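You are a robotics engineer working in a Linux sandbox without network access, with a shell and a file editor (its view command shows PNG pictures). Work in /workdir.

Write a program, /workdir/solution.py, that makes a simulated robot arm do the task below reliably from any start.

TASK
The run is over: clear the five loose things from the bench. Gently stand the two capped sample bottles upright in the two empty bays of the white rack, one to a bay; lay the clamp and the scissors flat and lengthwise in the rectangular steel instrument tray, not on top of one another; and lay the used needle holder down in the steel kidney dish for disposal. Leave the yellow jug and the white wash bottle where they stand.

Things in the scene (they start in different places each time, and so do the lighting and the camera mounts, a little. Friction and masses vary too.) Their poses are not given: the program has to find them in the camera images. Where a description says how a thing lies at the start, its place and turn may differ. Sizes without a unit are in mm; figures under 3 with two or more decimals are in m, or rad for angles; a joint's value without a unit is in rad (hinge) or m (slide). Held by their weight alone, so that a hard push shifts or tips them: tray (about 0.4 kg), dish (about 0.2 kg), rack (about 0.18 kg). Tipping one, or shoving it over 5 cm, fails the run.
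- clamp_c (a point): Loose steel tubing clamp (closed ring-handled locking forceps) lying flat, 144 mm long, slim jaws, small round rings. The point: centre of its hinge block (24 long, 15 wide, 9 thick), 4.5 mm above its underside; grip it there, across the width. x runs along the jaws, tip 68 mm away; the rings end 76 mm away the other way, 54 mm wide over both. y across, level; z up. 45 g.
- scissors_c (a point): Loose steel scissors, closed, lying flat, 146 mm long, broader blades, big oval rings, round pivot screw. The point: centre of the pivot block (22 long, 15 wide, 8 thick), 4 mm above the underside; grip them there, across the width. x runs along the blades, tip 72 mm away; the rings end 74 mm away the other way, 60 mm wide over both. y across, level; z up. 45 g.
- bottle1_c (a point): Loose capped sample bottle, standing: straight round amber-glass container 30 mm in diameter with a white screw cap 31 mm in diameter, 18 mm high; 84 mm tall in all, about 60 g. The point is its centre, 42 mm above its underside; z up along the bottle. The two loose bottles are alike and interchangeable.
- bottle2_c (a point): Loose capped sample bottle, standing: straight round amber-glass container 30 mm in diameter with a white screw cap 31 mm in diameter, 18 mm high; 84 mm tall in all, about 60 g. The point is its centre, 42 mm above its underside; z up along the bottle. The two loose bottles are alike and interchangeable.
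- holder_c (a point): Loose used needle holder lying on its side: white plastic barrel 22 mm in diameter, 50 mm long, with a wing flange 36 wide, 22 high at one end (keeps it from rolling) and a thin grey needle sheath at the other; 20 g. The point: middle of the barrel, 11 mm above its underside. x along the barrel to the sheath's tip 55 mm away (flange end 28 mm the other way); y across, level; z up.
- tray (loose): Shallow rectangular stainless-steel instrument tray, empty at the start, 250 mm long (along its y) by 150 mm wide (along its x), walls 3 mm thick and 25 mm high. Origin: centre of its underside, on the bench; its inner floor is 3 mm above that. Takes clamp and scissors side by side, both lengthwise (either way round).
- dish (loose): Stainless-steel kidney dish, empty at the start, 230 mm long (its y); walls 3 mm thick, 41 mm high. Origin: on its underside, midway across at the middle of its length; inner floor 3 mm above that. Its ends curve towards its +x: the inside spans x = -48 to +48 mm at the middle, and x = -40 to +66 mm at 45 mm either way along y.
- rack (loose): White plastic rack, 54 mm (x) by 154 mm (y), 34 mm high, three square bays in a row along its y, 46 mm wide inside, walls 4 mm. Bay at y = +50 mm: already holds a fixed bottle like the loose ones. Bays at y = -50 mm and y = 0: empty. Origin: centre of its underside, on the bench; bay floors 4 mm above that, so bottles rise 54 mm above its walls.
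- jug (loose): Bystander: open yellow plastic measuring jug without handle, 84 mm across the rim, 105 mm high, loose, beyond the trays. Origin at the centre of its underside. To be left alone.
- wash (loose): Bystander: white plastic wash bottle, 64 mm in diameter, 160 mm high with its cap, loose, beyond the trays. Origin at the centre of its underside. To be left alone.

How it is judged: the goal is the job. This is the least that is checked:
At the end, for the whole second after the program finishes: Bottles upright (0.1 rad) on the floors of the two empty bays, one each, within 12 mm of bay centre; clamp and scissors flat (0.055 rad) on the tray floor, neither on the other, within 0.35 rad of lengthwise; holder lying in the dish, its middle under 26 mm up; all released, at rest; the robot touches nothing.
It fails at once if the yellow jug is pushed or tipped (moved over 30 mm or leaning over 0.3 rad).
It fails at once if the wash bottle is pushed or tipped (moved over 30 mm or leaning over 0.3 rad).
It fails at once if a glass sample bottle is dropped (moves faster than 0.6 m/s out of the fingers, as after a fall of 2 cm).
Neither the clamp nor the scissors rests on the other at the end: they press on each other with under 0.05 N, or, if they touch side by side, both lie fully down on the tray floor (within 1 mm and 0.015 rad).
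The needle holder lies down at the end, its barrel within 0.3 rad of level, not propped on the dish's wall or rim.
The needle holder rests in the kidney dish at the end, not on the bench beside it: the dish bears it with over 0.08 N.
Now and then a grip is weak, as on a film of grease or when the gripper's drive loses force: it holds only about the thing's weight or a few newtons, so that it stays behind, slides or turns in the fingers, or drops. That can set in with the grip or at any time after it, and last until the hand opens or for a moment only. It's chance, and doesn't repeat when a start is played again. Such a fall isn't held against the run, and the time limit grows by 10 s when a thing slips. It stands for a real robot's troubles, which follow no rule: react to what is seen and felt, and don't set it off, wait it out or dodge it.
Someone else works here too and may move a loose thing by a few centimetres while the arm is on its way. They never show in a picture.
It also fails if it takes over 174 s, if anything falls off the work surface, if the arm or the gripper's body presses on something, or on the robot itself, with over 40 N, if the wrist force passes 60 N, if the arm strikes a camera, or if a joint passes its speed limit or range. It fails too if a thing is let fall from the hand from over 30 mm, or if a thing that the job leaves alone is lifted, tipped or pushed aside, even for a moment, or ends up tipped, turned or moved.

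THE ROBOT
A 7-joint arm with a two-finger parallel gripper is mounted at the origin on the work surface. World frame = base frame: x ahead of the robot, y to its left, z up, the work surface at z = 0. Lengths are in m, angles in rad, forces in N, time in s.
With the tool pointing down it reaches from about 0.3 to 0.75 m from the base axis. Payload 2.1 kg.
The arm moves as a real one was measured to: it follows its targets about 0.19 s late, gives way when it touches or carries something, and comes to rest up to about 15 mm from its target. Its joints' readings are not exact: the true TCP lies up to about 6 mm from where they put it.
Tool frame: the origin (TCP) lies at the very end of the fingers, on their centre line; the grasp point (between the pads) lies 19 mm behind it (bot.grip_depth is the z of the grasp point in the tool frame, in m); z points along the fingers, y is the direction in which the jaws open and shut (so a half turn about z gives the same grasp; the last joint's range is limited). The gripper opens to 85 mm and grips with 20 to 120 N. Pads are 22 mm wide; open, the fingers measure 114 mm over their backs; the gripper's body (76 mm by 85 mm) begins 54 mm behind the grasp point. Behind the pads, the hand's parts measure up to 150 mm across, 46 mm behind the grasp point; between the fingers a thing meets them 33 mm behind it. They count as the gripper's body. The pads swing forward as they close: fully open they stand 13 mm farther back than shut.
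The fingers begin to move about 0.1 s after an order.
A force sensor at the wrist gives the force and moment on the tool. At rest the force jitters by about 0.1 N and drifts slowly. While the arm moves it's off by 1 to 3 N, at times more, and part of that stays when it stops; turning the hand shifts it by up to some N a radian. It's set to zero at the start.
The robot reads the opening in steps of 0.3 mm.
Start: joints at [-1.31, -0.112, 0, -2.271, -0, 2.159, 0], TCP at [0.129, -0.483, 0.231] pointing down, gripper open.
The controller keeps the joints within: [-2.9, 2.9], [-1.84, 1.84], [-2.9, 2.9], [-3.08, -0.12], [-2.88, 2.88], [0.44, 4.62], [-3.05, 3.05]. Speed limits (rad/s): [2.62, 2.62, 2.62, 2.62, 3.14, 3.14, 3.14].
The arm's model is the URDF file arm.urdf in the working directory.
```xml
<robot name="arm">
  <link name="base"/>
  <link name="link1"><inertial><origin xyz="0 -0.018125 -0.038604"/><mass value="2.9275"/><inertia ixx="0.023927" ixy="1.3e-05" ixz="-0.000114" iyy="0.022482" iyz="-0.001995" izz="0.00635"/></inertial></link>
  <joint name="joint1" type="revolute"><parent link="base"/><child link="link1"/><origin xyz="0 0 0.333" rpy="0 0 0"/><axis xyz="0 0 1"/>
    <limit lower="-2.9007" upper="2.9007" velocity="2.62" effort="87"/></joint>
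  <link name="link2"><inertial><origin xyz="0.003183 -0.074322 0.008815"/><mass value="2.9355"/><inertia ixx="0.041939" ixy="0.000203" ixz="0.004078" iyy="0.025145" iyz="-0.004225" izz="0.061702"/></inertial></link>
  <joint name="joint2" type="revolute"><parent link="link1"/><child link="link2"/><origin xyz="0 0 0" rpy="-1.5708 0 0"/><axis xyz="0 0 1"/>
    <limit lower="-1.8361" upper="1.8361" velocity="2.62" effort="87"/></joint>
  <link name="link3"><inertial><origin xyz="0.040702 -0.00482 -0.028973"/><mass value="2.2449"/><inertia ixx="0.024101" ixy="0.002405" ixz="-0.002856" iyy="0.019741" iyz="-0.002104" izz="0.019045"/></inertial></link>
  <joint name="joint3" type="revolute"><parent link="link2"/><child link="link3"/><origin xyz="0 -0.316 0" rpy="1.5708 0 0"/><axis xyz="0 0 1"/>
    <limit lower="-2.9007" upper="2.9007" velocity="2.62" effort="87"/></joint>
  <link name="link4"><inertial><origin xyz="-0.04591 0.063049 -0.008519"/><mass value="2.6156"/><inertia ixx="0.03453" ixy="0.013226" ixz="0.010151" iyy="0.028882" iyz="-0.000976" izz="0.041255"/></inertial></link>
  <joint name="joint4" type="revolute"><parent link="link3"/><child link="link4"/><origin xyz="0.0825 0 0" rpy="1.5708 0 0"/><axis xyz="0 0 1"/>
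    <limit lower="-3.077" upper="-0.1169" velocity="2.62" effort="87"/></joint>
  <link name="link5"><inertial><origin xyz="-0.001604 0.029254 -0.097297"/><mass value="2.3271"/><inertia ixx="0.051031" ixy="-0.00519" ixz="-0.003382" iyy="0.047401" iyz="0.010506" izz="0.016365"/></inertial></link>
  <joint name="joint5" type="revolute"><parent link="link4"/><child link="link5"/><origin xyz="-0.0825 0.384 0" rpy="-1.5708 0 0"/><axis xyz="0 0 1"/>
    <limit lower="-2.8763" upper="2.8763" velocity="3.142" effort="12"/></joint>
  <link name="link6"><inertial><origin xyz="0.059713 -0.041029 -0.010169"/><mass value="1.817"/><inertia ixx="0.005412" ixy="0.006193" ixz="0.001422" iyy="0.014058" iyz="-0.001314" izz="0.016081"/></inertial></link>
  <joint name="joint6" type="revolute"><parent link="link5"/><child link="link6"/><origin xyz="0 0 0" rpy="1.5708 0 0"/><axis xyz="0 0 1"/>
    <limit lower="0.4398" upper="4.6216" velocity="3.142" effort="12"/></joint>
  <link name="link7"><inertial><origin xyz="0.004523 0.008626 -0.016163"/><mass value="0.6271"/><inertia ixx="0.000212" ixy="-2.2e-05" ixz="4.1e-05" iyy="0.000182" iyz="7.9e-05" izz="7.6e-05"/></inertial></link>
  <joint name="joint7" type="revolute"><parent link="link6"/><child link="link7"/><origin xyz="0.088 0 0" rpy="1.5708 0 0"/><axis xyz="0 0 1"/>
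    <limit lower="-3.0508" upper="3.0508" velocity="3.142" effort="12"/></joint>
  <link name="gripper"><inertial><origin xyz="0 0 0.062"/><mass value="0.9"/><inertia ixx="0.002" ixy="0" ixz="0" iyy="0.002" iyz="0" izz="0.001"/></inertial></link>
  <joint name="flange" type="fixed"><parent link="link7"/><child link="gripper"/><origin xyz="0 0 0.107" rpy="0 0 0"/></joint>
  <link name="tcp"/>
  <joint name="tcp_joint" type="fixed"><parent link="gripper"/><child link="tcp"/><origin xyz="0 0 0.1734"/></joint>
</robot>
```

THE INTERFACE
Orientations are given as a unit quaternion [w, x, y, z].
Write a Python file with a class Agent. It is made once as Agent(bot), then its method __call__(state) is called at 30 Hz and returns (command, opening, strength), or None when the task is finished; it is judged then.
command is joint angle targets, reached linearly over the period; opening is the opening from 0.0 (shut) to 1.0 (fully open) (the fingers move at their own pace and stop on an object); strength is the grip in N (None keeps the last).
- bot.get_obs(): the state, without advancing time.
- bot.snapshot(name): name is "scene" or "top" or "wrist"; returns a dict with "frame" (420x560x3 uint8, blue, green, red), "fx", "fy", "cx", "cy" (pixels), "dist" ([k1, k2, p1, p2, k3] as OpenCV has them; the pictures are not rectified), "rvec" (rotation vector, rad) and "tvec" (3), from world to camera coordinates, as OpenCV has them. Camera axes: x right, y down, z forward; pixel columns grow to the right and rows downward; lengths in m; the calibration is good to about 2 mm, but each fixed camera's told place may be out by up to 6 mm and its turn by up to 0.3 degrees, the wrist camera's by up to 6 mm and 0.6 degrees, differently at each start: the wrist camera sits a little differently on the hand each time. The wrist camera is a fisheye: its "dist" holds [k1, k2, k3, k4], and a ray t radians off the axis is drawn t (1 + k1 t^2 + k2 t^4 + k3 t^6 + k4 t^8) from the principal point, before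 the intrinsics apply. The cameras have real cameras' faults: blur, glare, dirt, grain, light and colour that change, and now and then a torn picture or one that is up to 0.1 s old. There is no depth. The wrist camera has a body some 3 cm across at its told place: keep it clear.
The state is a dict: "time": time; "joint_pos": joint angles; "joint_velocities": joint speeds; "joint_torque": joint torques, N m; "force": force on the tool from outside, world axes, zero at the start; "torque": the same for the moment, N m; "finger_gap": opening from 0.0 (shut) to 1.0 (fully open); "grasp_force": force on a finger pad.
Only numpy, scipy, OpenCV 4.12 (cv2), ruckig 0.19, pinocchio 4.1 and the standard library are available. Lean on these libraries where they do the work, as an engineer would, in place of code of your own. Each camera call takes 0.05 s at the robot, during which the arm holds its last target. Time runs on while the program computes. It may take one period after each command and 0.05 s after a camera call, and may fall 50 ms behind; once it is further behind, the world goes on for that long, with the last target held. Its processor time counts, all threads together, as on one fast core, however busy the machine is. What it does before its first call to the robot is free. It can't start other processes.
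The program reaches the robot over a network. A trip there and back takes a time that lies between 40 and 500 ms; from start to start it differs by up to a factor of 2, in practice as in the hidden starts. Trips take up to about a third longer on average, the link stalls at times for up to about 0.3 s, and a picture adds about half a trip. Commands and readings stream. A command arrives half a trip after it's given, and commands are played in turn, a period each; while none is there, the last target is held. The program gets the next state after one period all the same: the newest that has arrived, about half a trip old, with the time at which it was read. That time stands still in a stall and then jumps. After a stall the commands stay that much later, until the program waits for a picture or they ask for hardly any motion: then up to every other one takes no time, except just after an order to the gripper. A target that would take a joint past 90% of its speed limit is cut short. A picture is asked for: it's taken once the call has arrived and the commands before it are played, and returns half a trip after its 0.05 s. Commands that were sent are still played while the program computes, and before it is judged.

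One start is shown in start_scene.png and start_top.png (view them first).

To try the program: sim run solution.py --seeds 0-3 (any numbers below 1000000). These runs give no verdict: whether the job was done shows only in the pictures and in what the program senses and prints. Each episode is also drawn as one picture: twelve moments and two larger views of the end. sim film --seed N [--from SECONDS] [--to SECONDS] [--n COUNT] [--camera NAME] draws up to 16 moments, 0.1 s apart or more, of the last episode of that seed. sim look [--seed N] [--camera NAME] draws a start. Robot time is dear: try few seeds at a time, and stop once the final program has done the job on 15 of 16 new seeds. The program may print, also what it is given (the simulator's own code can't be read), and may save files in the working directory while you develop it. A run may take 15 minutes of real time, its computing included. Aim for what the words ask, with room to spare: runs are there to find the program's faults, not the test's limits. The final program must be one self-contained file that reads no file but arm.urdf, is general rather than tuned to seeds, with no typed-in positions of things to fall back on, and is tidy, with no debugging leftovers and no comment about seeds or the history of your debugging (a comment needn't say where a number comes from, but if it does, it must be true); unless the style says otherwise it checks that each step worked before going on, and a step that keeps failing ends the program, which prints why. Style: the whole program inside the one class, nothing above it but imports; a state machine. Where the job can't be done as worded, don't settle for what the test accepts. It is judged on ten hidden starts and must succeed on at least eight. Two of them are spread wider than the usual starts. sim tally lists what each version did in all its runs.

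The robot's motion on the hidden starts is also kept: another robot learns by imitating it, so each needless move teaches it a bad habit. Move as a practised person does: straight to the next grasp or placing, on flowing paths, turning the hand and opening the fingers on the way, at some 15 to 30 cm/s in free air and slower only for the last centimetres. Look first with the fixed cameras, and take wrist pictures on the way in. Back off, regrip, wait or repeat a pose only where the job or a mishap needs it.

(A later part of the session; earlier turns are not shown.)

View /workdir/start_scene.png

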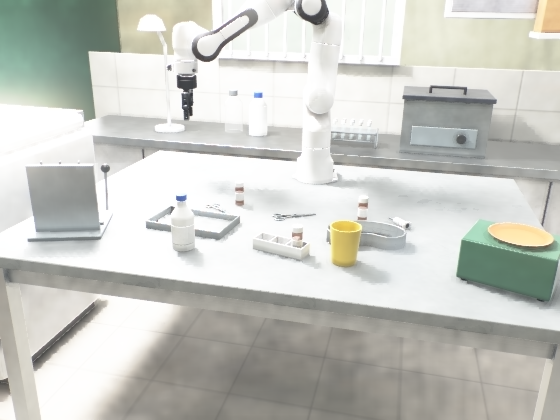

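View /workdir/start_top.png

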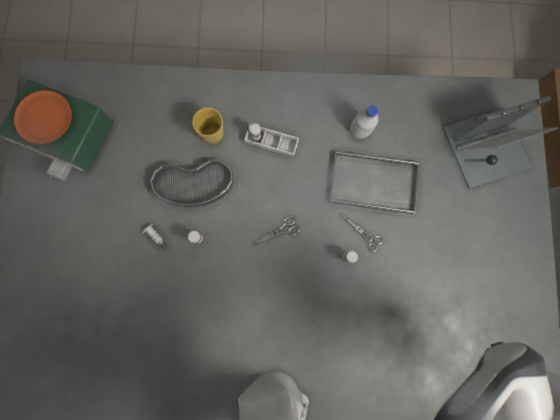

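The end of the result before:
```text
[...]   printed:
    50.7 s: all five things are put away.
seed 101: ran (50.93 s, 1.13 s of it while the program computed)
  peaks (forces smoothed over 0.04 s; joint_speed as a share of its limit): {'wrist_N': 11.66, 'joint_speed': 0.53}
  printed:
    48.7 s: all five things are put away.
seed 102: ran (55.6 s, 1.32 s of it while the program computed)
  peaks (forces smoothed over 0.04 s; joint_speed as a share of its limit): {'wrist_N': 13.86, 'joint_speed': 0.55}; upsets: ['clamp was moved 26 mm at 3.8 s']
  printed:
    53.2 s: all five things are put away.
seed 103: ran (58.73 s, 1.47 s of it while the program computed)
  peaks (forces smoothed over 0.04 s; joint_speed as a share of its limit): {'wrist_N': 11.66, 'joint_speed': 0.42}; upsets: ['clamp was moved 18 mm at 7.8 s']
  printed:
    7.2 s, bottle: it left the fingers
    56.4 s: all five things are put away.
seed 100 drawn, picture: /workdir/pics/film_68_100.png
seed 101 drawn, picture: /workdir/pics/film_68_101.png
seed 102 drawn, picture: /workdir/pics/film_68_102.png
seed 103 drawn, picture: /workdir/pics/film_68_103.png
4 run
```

```bash
cd /workdir && cat > ends.py <<'E'
import cv2,sys,glob,os,numpy as np
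I=[]
for s in sys.argv[1:]:
    f=max(glob.glob(f'pics/film_*_{s}.png'),key=os.path.getmtime); im=cv2.imread(f)[675:]
    top=cv2.resize(im[90:360,630:1170],None,fx=450/270,fy=450/270,interpolation=cv2.INTER_CUBIC)
    x=np.hstack([im[:,:600],top]); cv2.putText(x,s,(500,30),0,1,(0,0,255),2); I.append(x)
cv2.imwrite('m.png',np.vstack(I))
E
python ends.py 100 101 102 103
```

View /workdir/m.png

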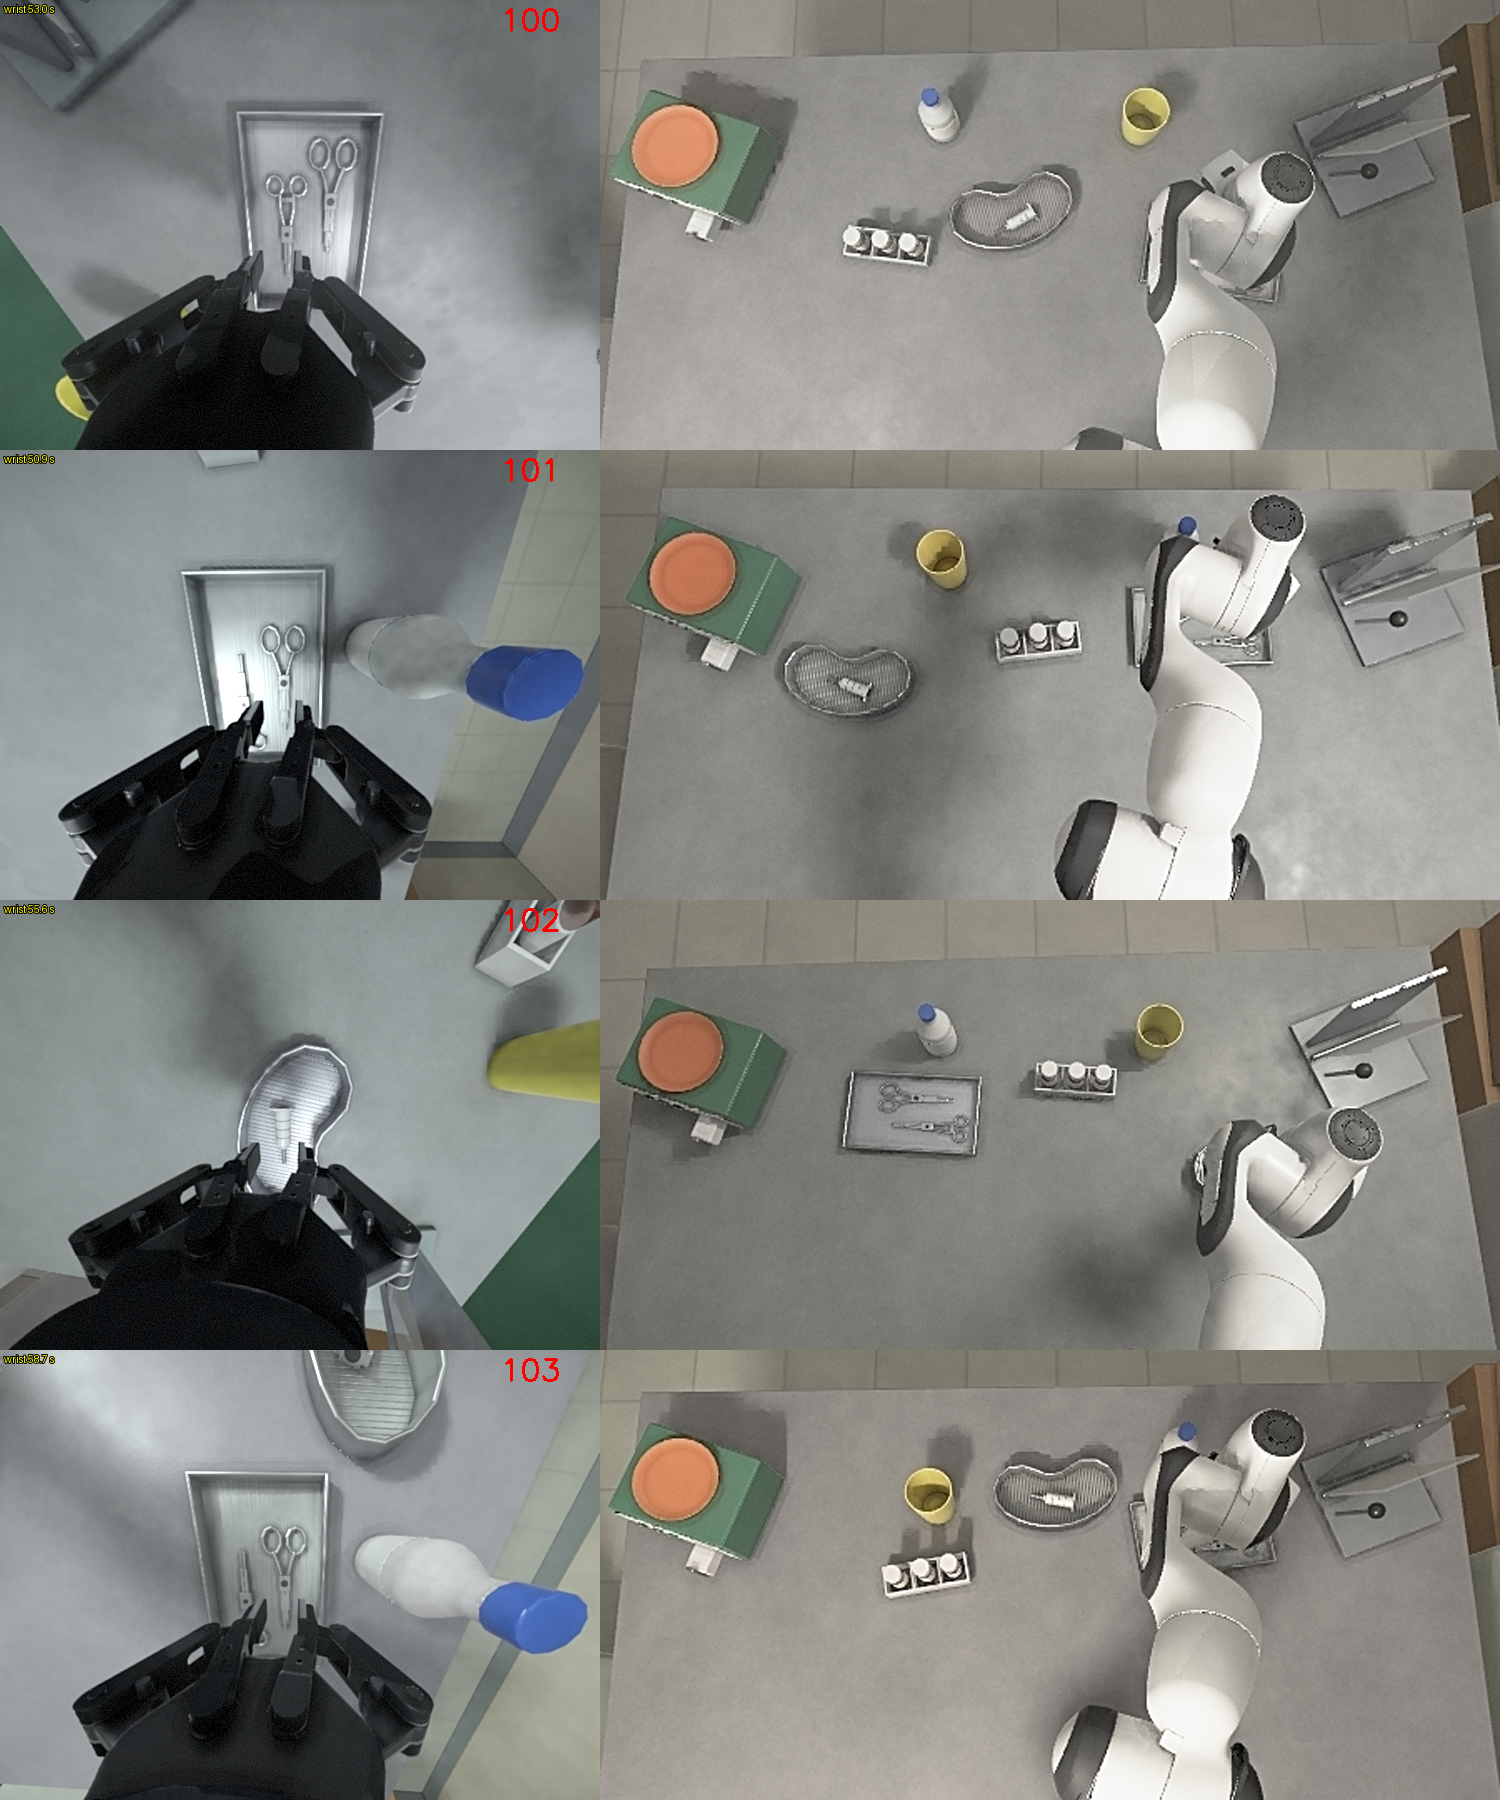

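```bash
cd /workdir && sim run solution.py --seeds 104-107 | grep -v drawn; sim tally | tail -2; python ends.py 104 105 106 107
```

View /workdir/m.png

```text
seed 104: ran (51.58 s, 1.2 s of it while the program computed)
  peaks (forces smoothed over 0.04 s; joint_speed as a share of its limit): {'wrist_N': 11.56, 'joint_speed': 0.44}
  printed:
    49.2 s: all five things are put away.
seed 105: ran (51.16 s, 1.2 s of it while the program computed)
  peaks (forces smoothed over 0.04 s; joint_speed as a share of its limit): {'wrist_N': 12.1, 'joint_speed': 0.57}; upsets: ['clamp was moved 29 mm at 10.6 s']
  printed:
    48.9 s: all five things are put away.
seed 106: ran (53.59 s, 1.39 s of it while the program computed)
  peaks (forces smoothed over 0.04 s; joint_speed as a share of its limit): {'wrist_N': 11.98, 'joint_speed': 0.59}
  printed:
    51.3 s: all five things are put away.
seed 107: ran (58.72 s, 1.32 s of it while the program computed)
  peaks (forces smoothed over 0.04 s; joint_speed as a share of its limit): {'wrist_N': 11.67, 'joint_speed': 0.52}
  printed:
    14.0 s, bottle: it left the fingers
    17.8 s, bottle: it left the fingers
    56.4 s: all five things are put away.
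4 run
version 14, dev.py: 1 runs, on seeds 23; peak wrist force 11 N, highest fall 64 mm, largest shift of a thing to be left alone 0 mm
version 15, solution.py as it stands: 8 runs, on seeds 100-107; peak wrist force 14 N, highest fall 2 mm, largest shift of a thing to be left alone 0 mm
```

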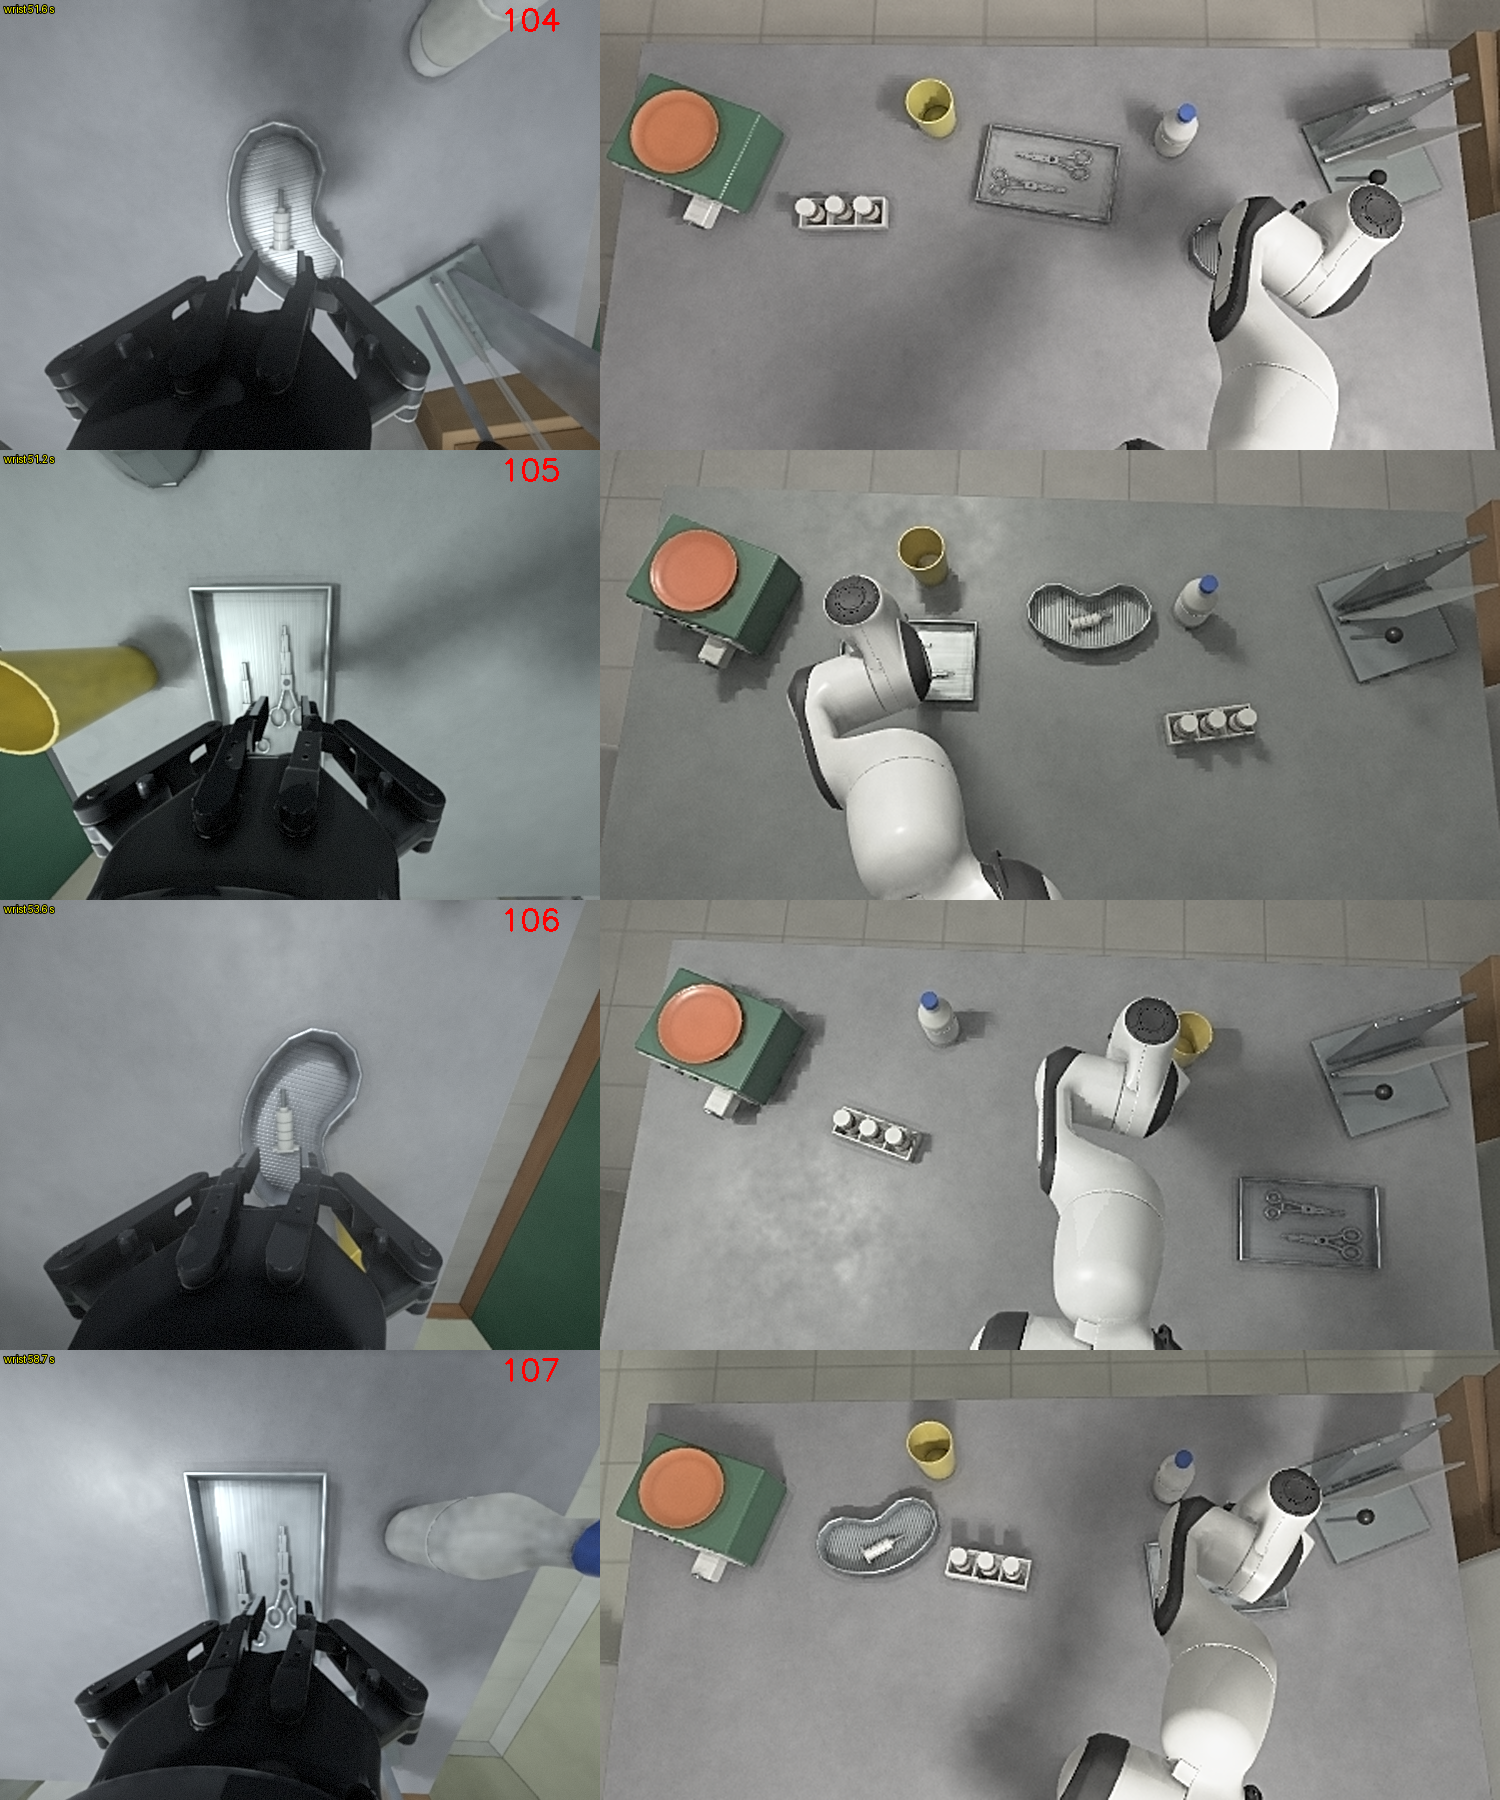

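```bash
cd /workdir && sim film --seed 107 --from 11.5 --to 22 --n 16 --camera wrist; cp $(ls -t pics/*.png | head -1) m1.png; sim run solution.py --seeds 108-111 | grep -v drawn; python ends.py 108 109 110 111
```

View /workdir/m1.png

View /workdir/m.png

```text
picture: /workdir/pics/part_1_107.png
seed 108: ran (48.25 s, 1.18 s of it while the program computed)
  peaks (forces smoothed over 0.04 s; joint_speed as a share of its limit): {'wrist_N': 10.8, 'joint_speed': 0.4}; upsets: ['clamp was moved 27 mm at 2.3 s']
  printed:
    46.0 s: all five things are put away.
seed 109: ran (56.5 s, 1.3 s of it while the program computed)
  peaks (forces smoothed over 0.04 s; joint_speed as a share of its limit): {'wrist_N': 9.82, 'joint_speed': 0.46}
  printed:
    45.6 s, clamp: it left the fingers
    54.2 s: all five things are put away.
seed 110: ran (52.17 s, 1.19 s of it while the program computed)
  peaks (forces smoothed over 0.04 s; joint_speed as a share of its limit): {'wrist_N': 11.92, 'joint_speed': 0.45}
  printed:
    49.8 s: all five things are put away.
seed 111: ran (50.67 s, 1.24 s of it while the program computed)
  peaks (forces smoothed over 0.04 s; joint_speed as a share of its limit): {'wrist_N': 12.09, 'joint_speed': 0.53}
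  printed:
    48.5 s: all five things are put away.
4 run
```

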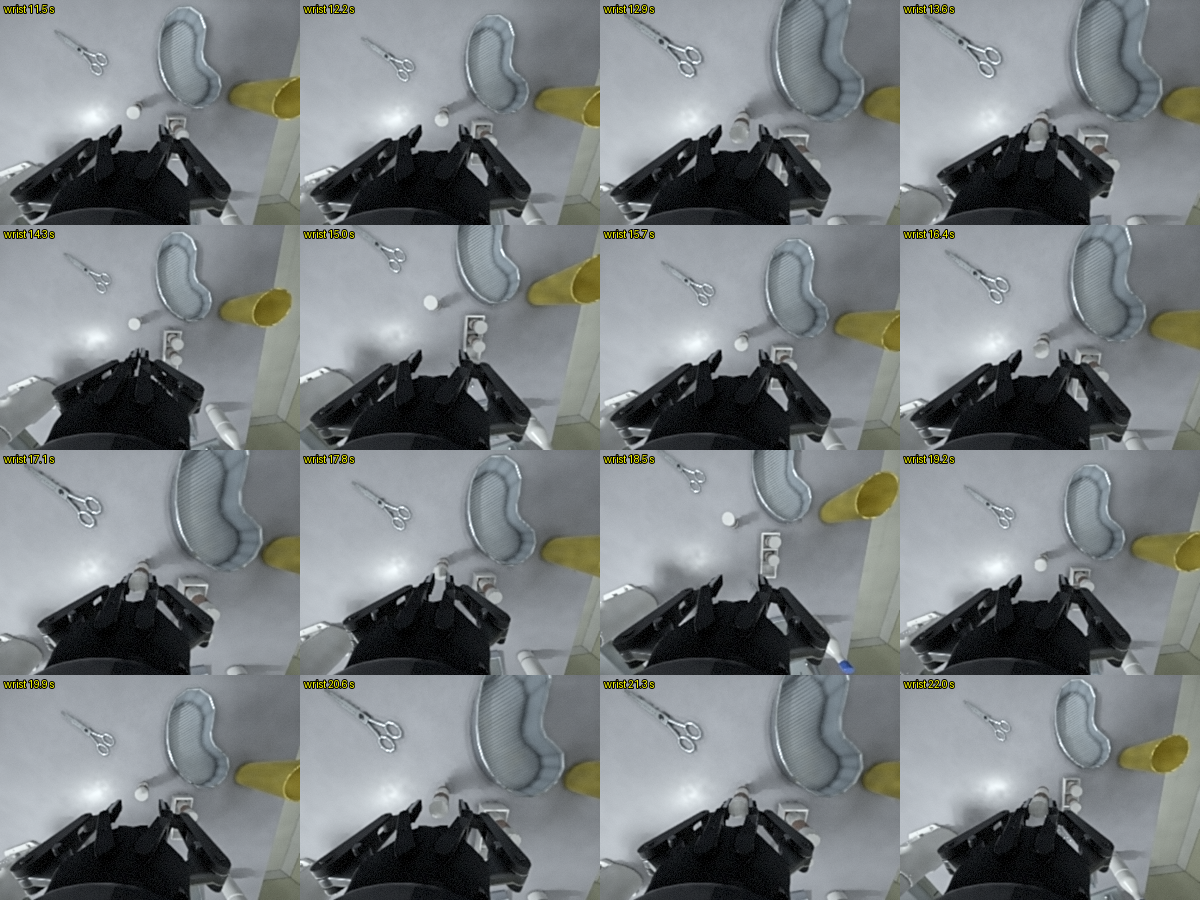

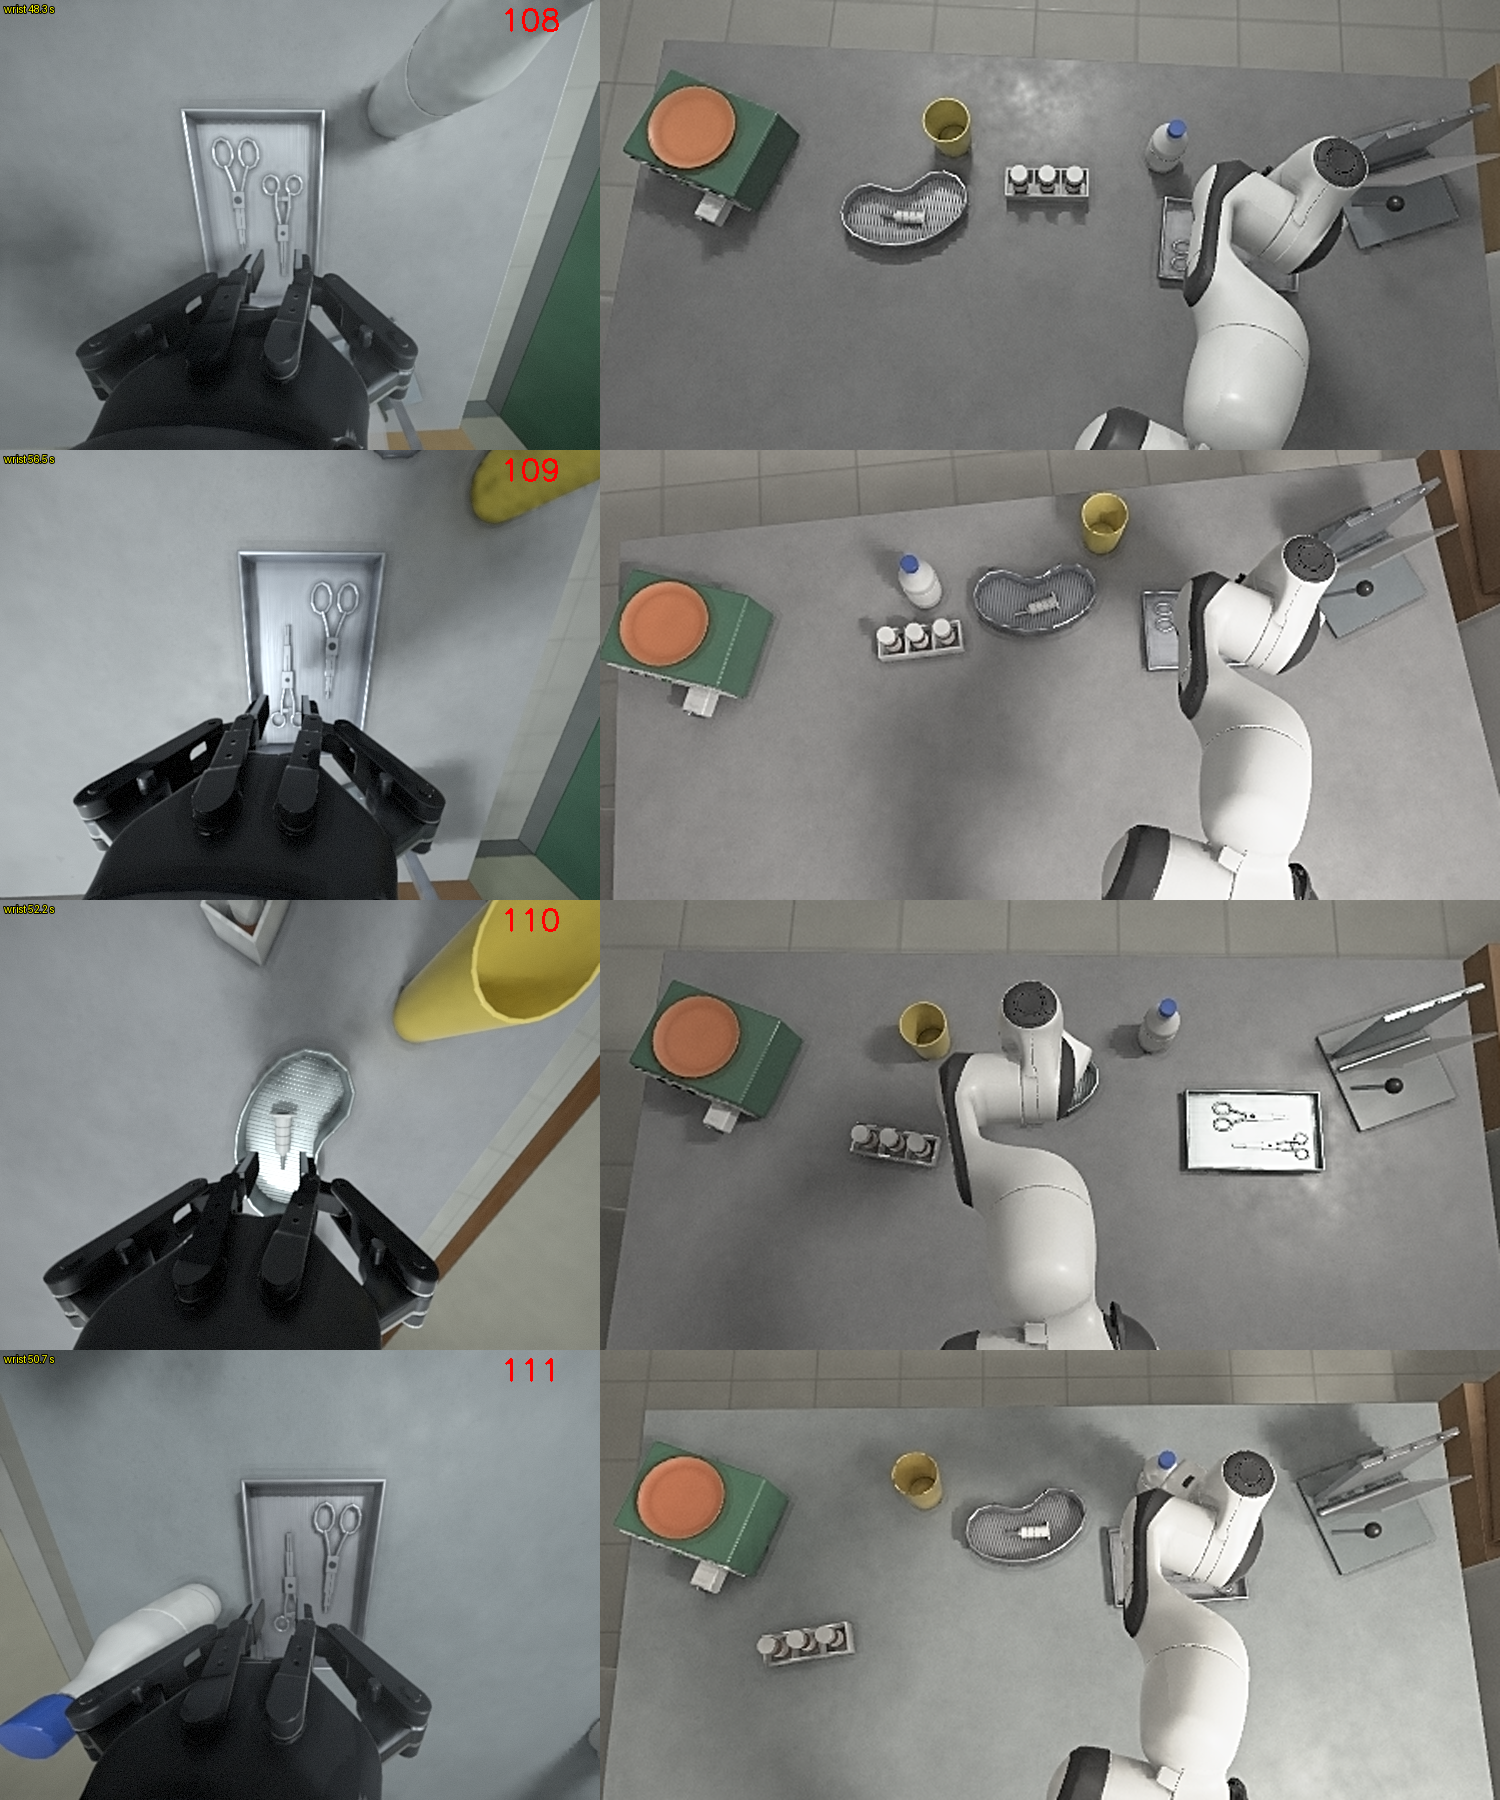

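```bash
cd /workdir && sim run solution.py --seeds 112-115 | grep -v drawn; sim tally | tail -7; python ends.py 112 113 114 115
```

View /workdir/m.png

```text
seed 112: ran (50.05 s, 1.21 s of it while the program computed)
  peaks (forces smoothed over 0.04 s; joint_speed as a share of its limit): {'wrist_N': 10.99, 'joint_speed': 0.44}
  printed:
    47.8 s: all five things are put away.
seed 113: ran (49.28 s, 1.3 s of it while the program computed)
  peaks (forces smoothed over 0.04 s; joint_speed as a share of its limit): {'wrist_N': 12.46, 'joint_speed': 0.49}
  printed:
    47.0 s: all five things are put away.
seed 114: ran (49.69 s, 1.31 s of it while the program computed)
  peaks (forces smoothed over 0.04 s; joint_speed as a share of its limit): {'wrist_N': 13.53, 'joint_speed': 0.44}
  printed:
    47.4 s: all five things are put away.
seed 115: ran (49.83 s, 1.46 s of it while the program computed)
  peaks (forces smoothed over 0.04 s; joint_speed as a share of its limit): {'wrist_N': 11.83, 'joint_speed': 0.6}
  printed:
    47.6 s: all five things are put away.
4 run
version 9, dev.py: 4 runs, on seeds 22-25; peak wrist force 18 N, highest fall 103 mm, largest shift of a thing to be left alone 14 mm
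version 10, dev.py: 1 runs, on seeds 24; peak wrist force 19 N, highest fall 0 mm, largest shift of a thing to be left alone 0 mm
version 11, dev.py: 1 runs, on seeds 24; peak wrist force 12 N, highest fall 0 mm, largest shift of a thing to be left alone 0 mm
version 12, dev.py: 1 runs, on seeds 25; peak wrist force 20 N, highest fall 0 mm, largest shift of a thing to be left alone 0 mm
version 13, dev.py: 1 runs, on seeds 23; peak wrist force 11 N, highest fall 64 mm, largest shift of a thing to be left alone 0 mm
version 14, dev.py: 1 runs, on seeds 23; peak wrist force 11 N, highest fall 64 mm, largest shift of a thing to be left alone 0 mm
version 15, solution.py as it stands: 16 runs, on seeds 100-115; peak wrist force 14 N, highest fall 2 mm, largest shift of a thing to be left alone 0 mm
```

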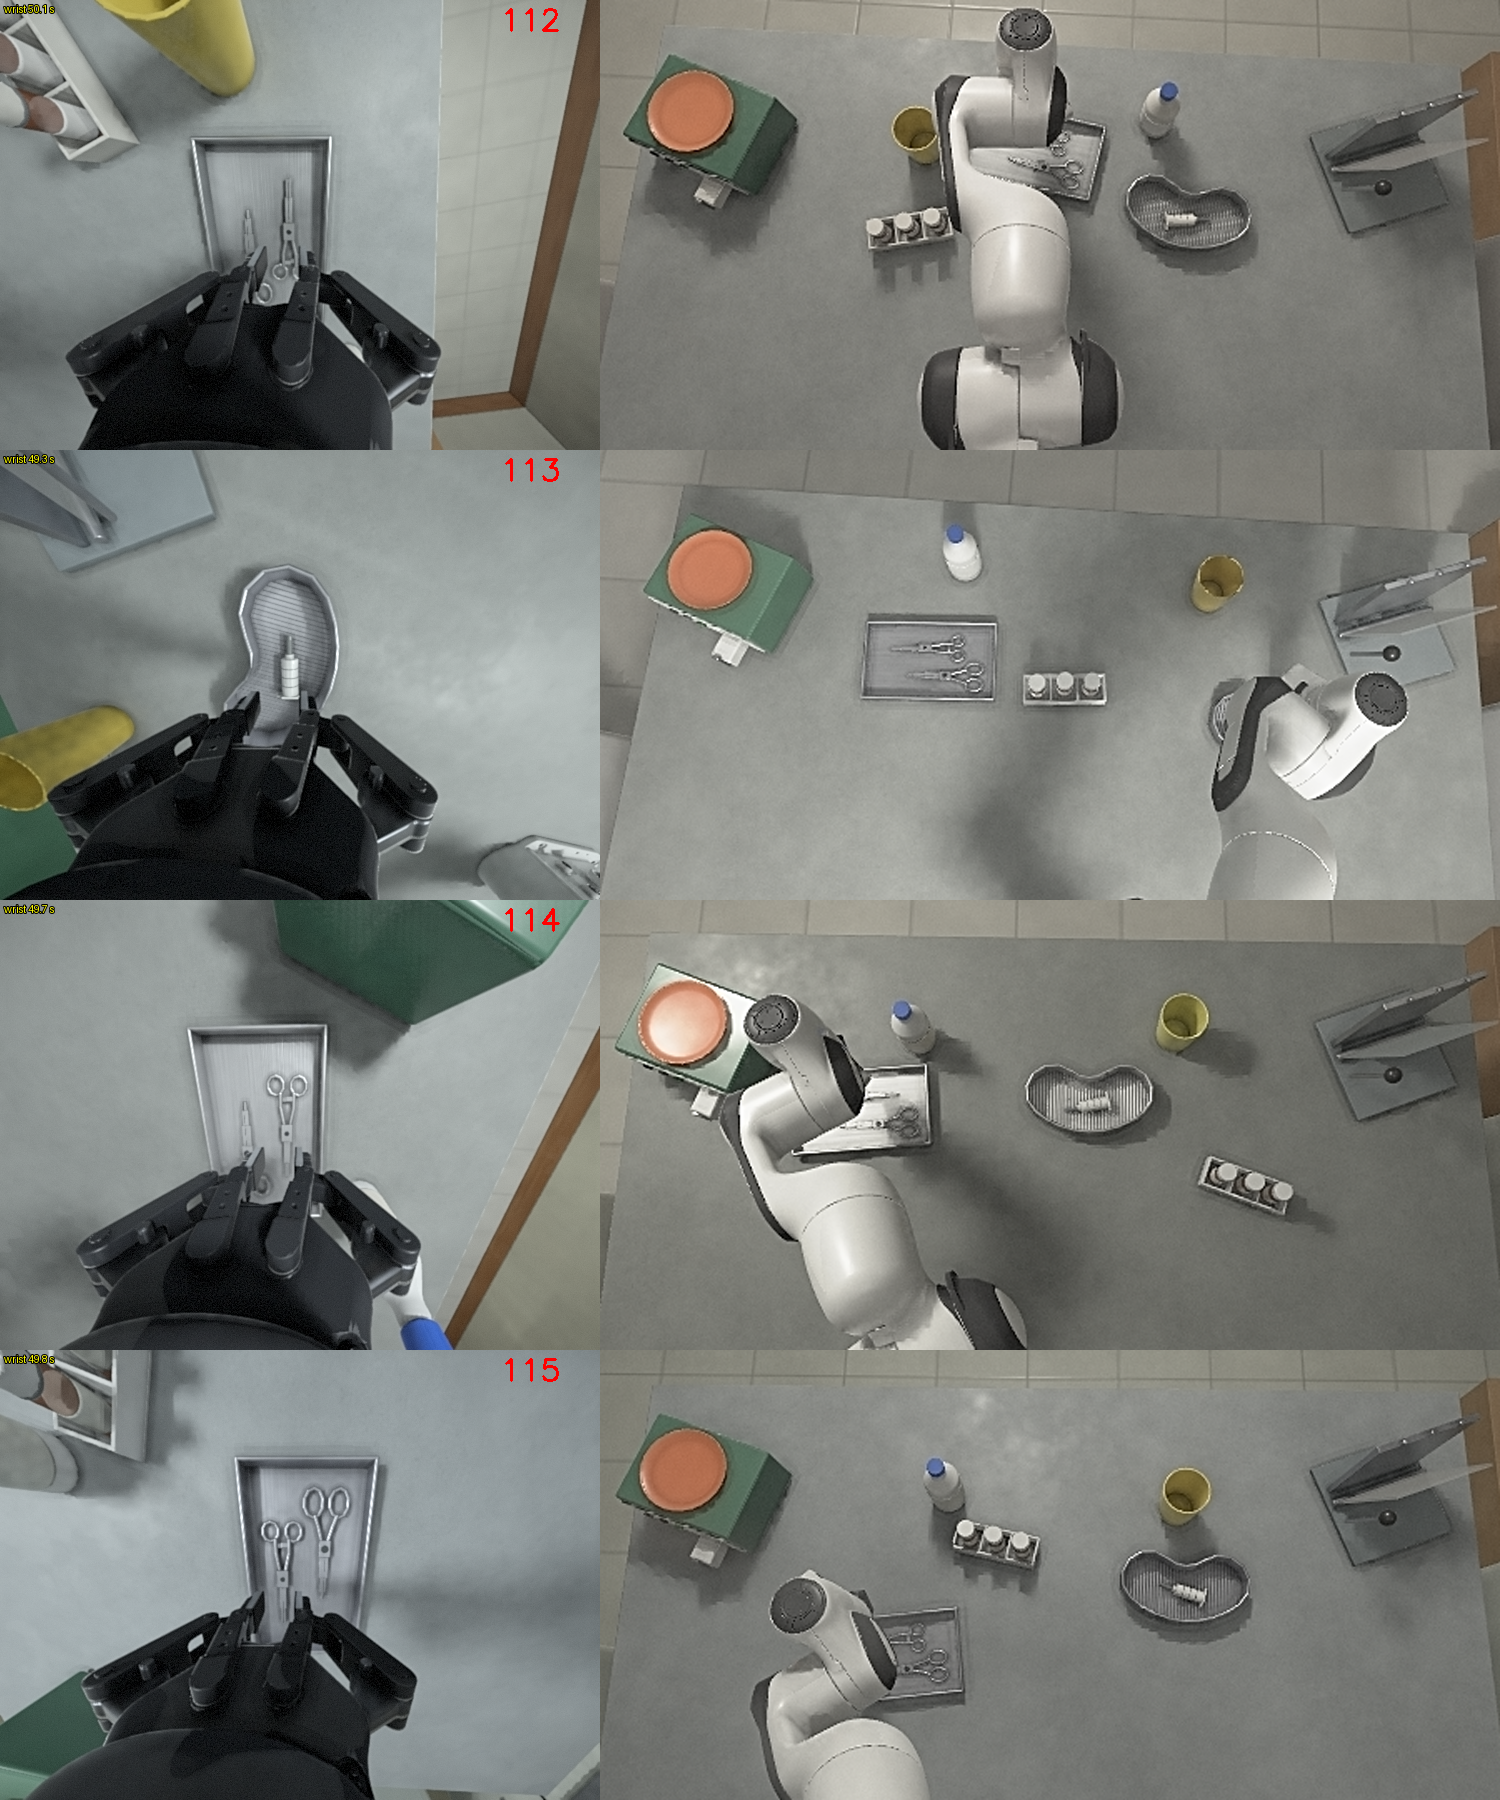

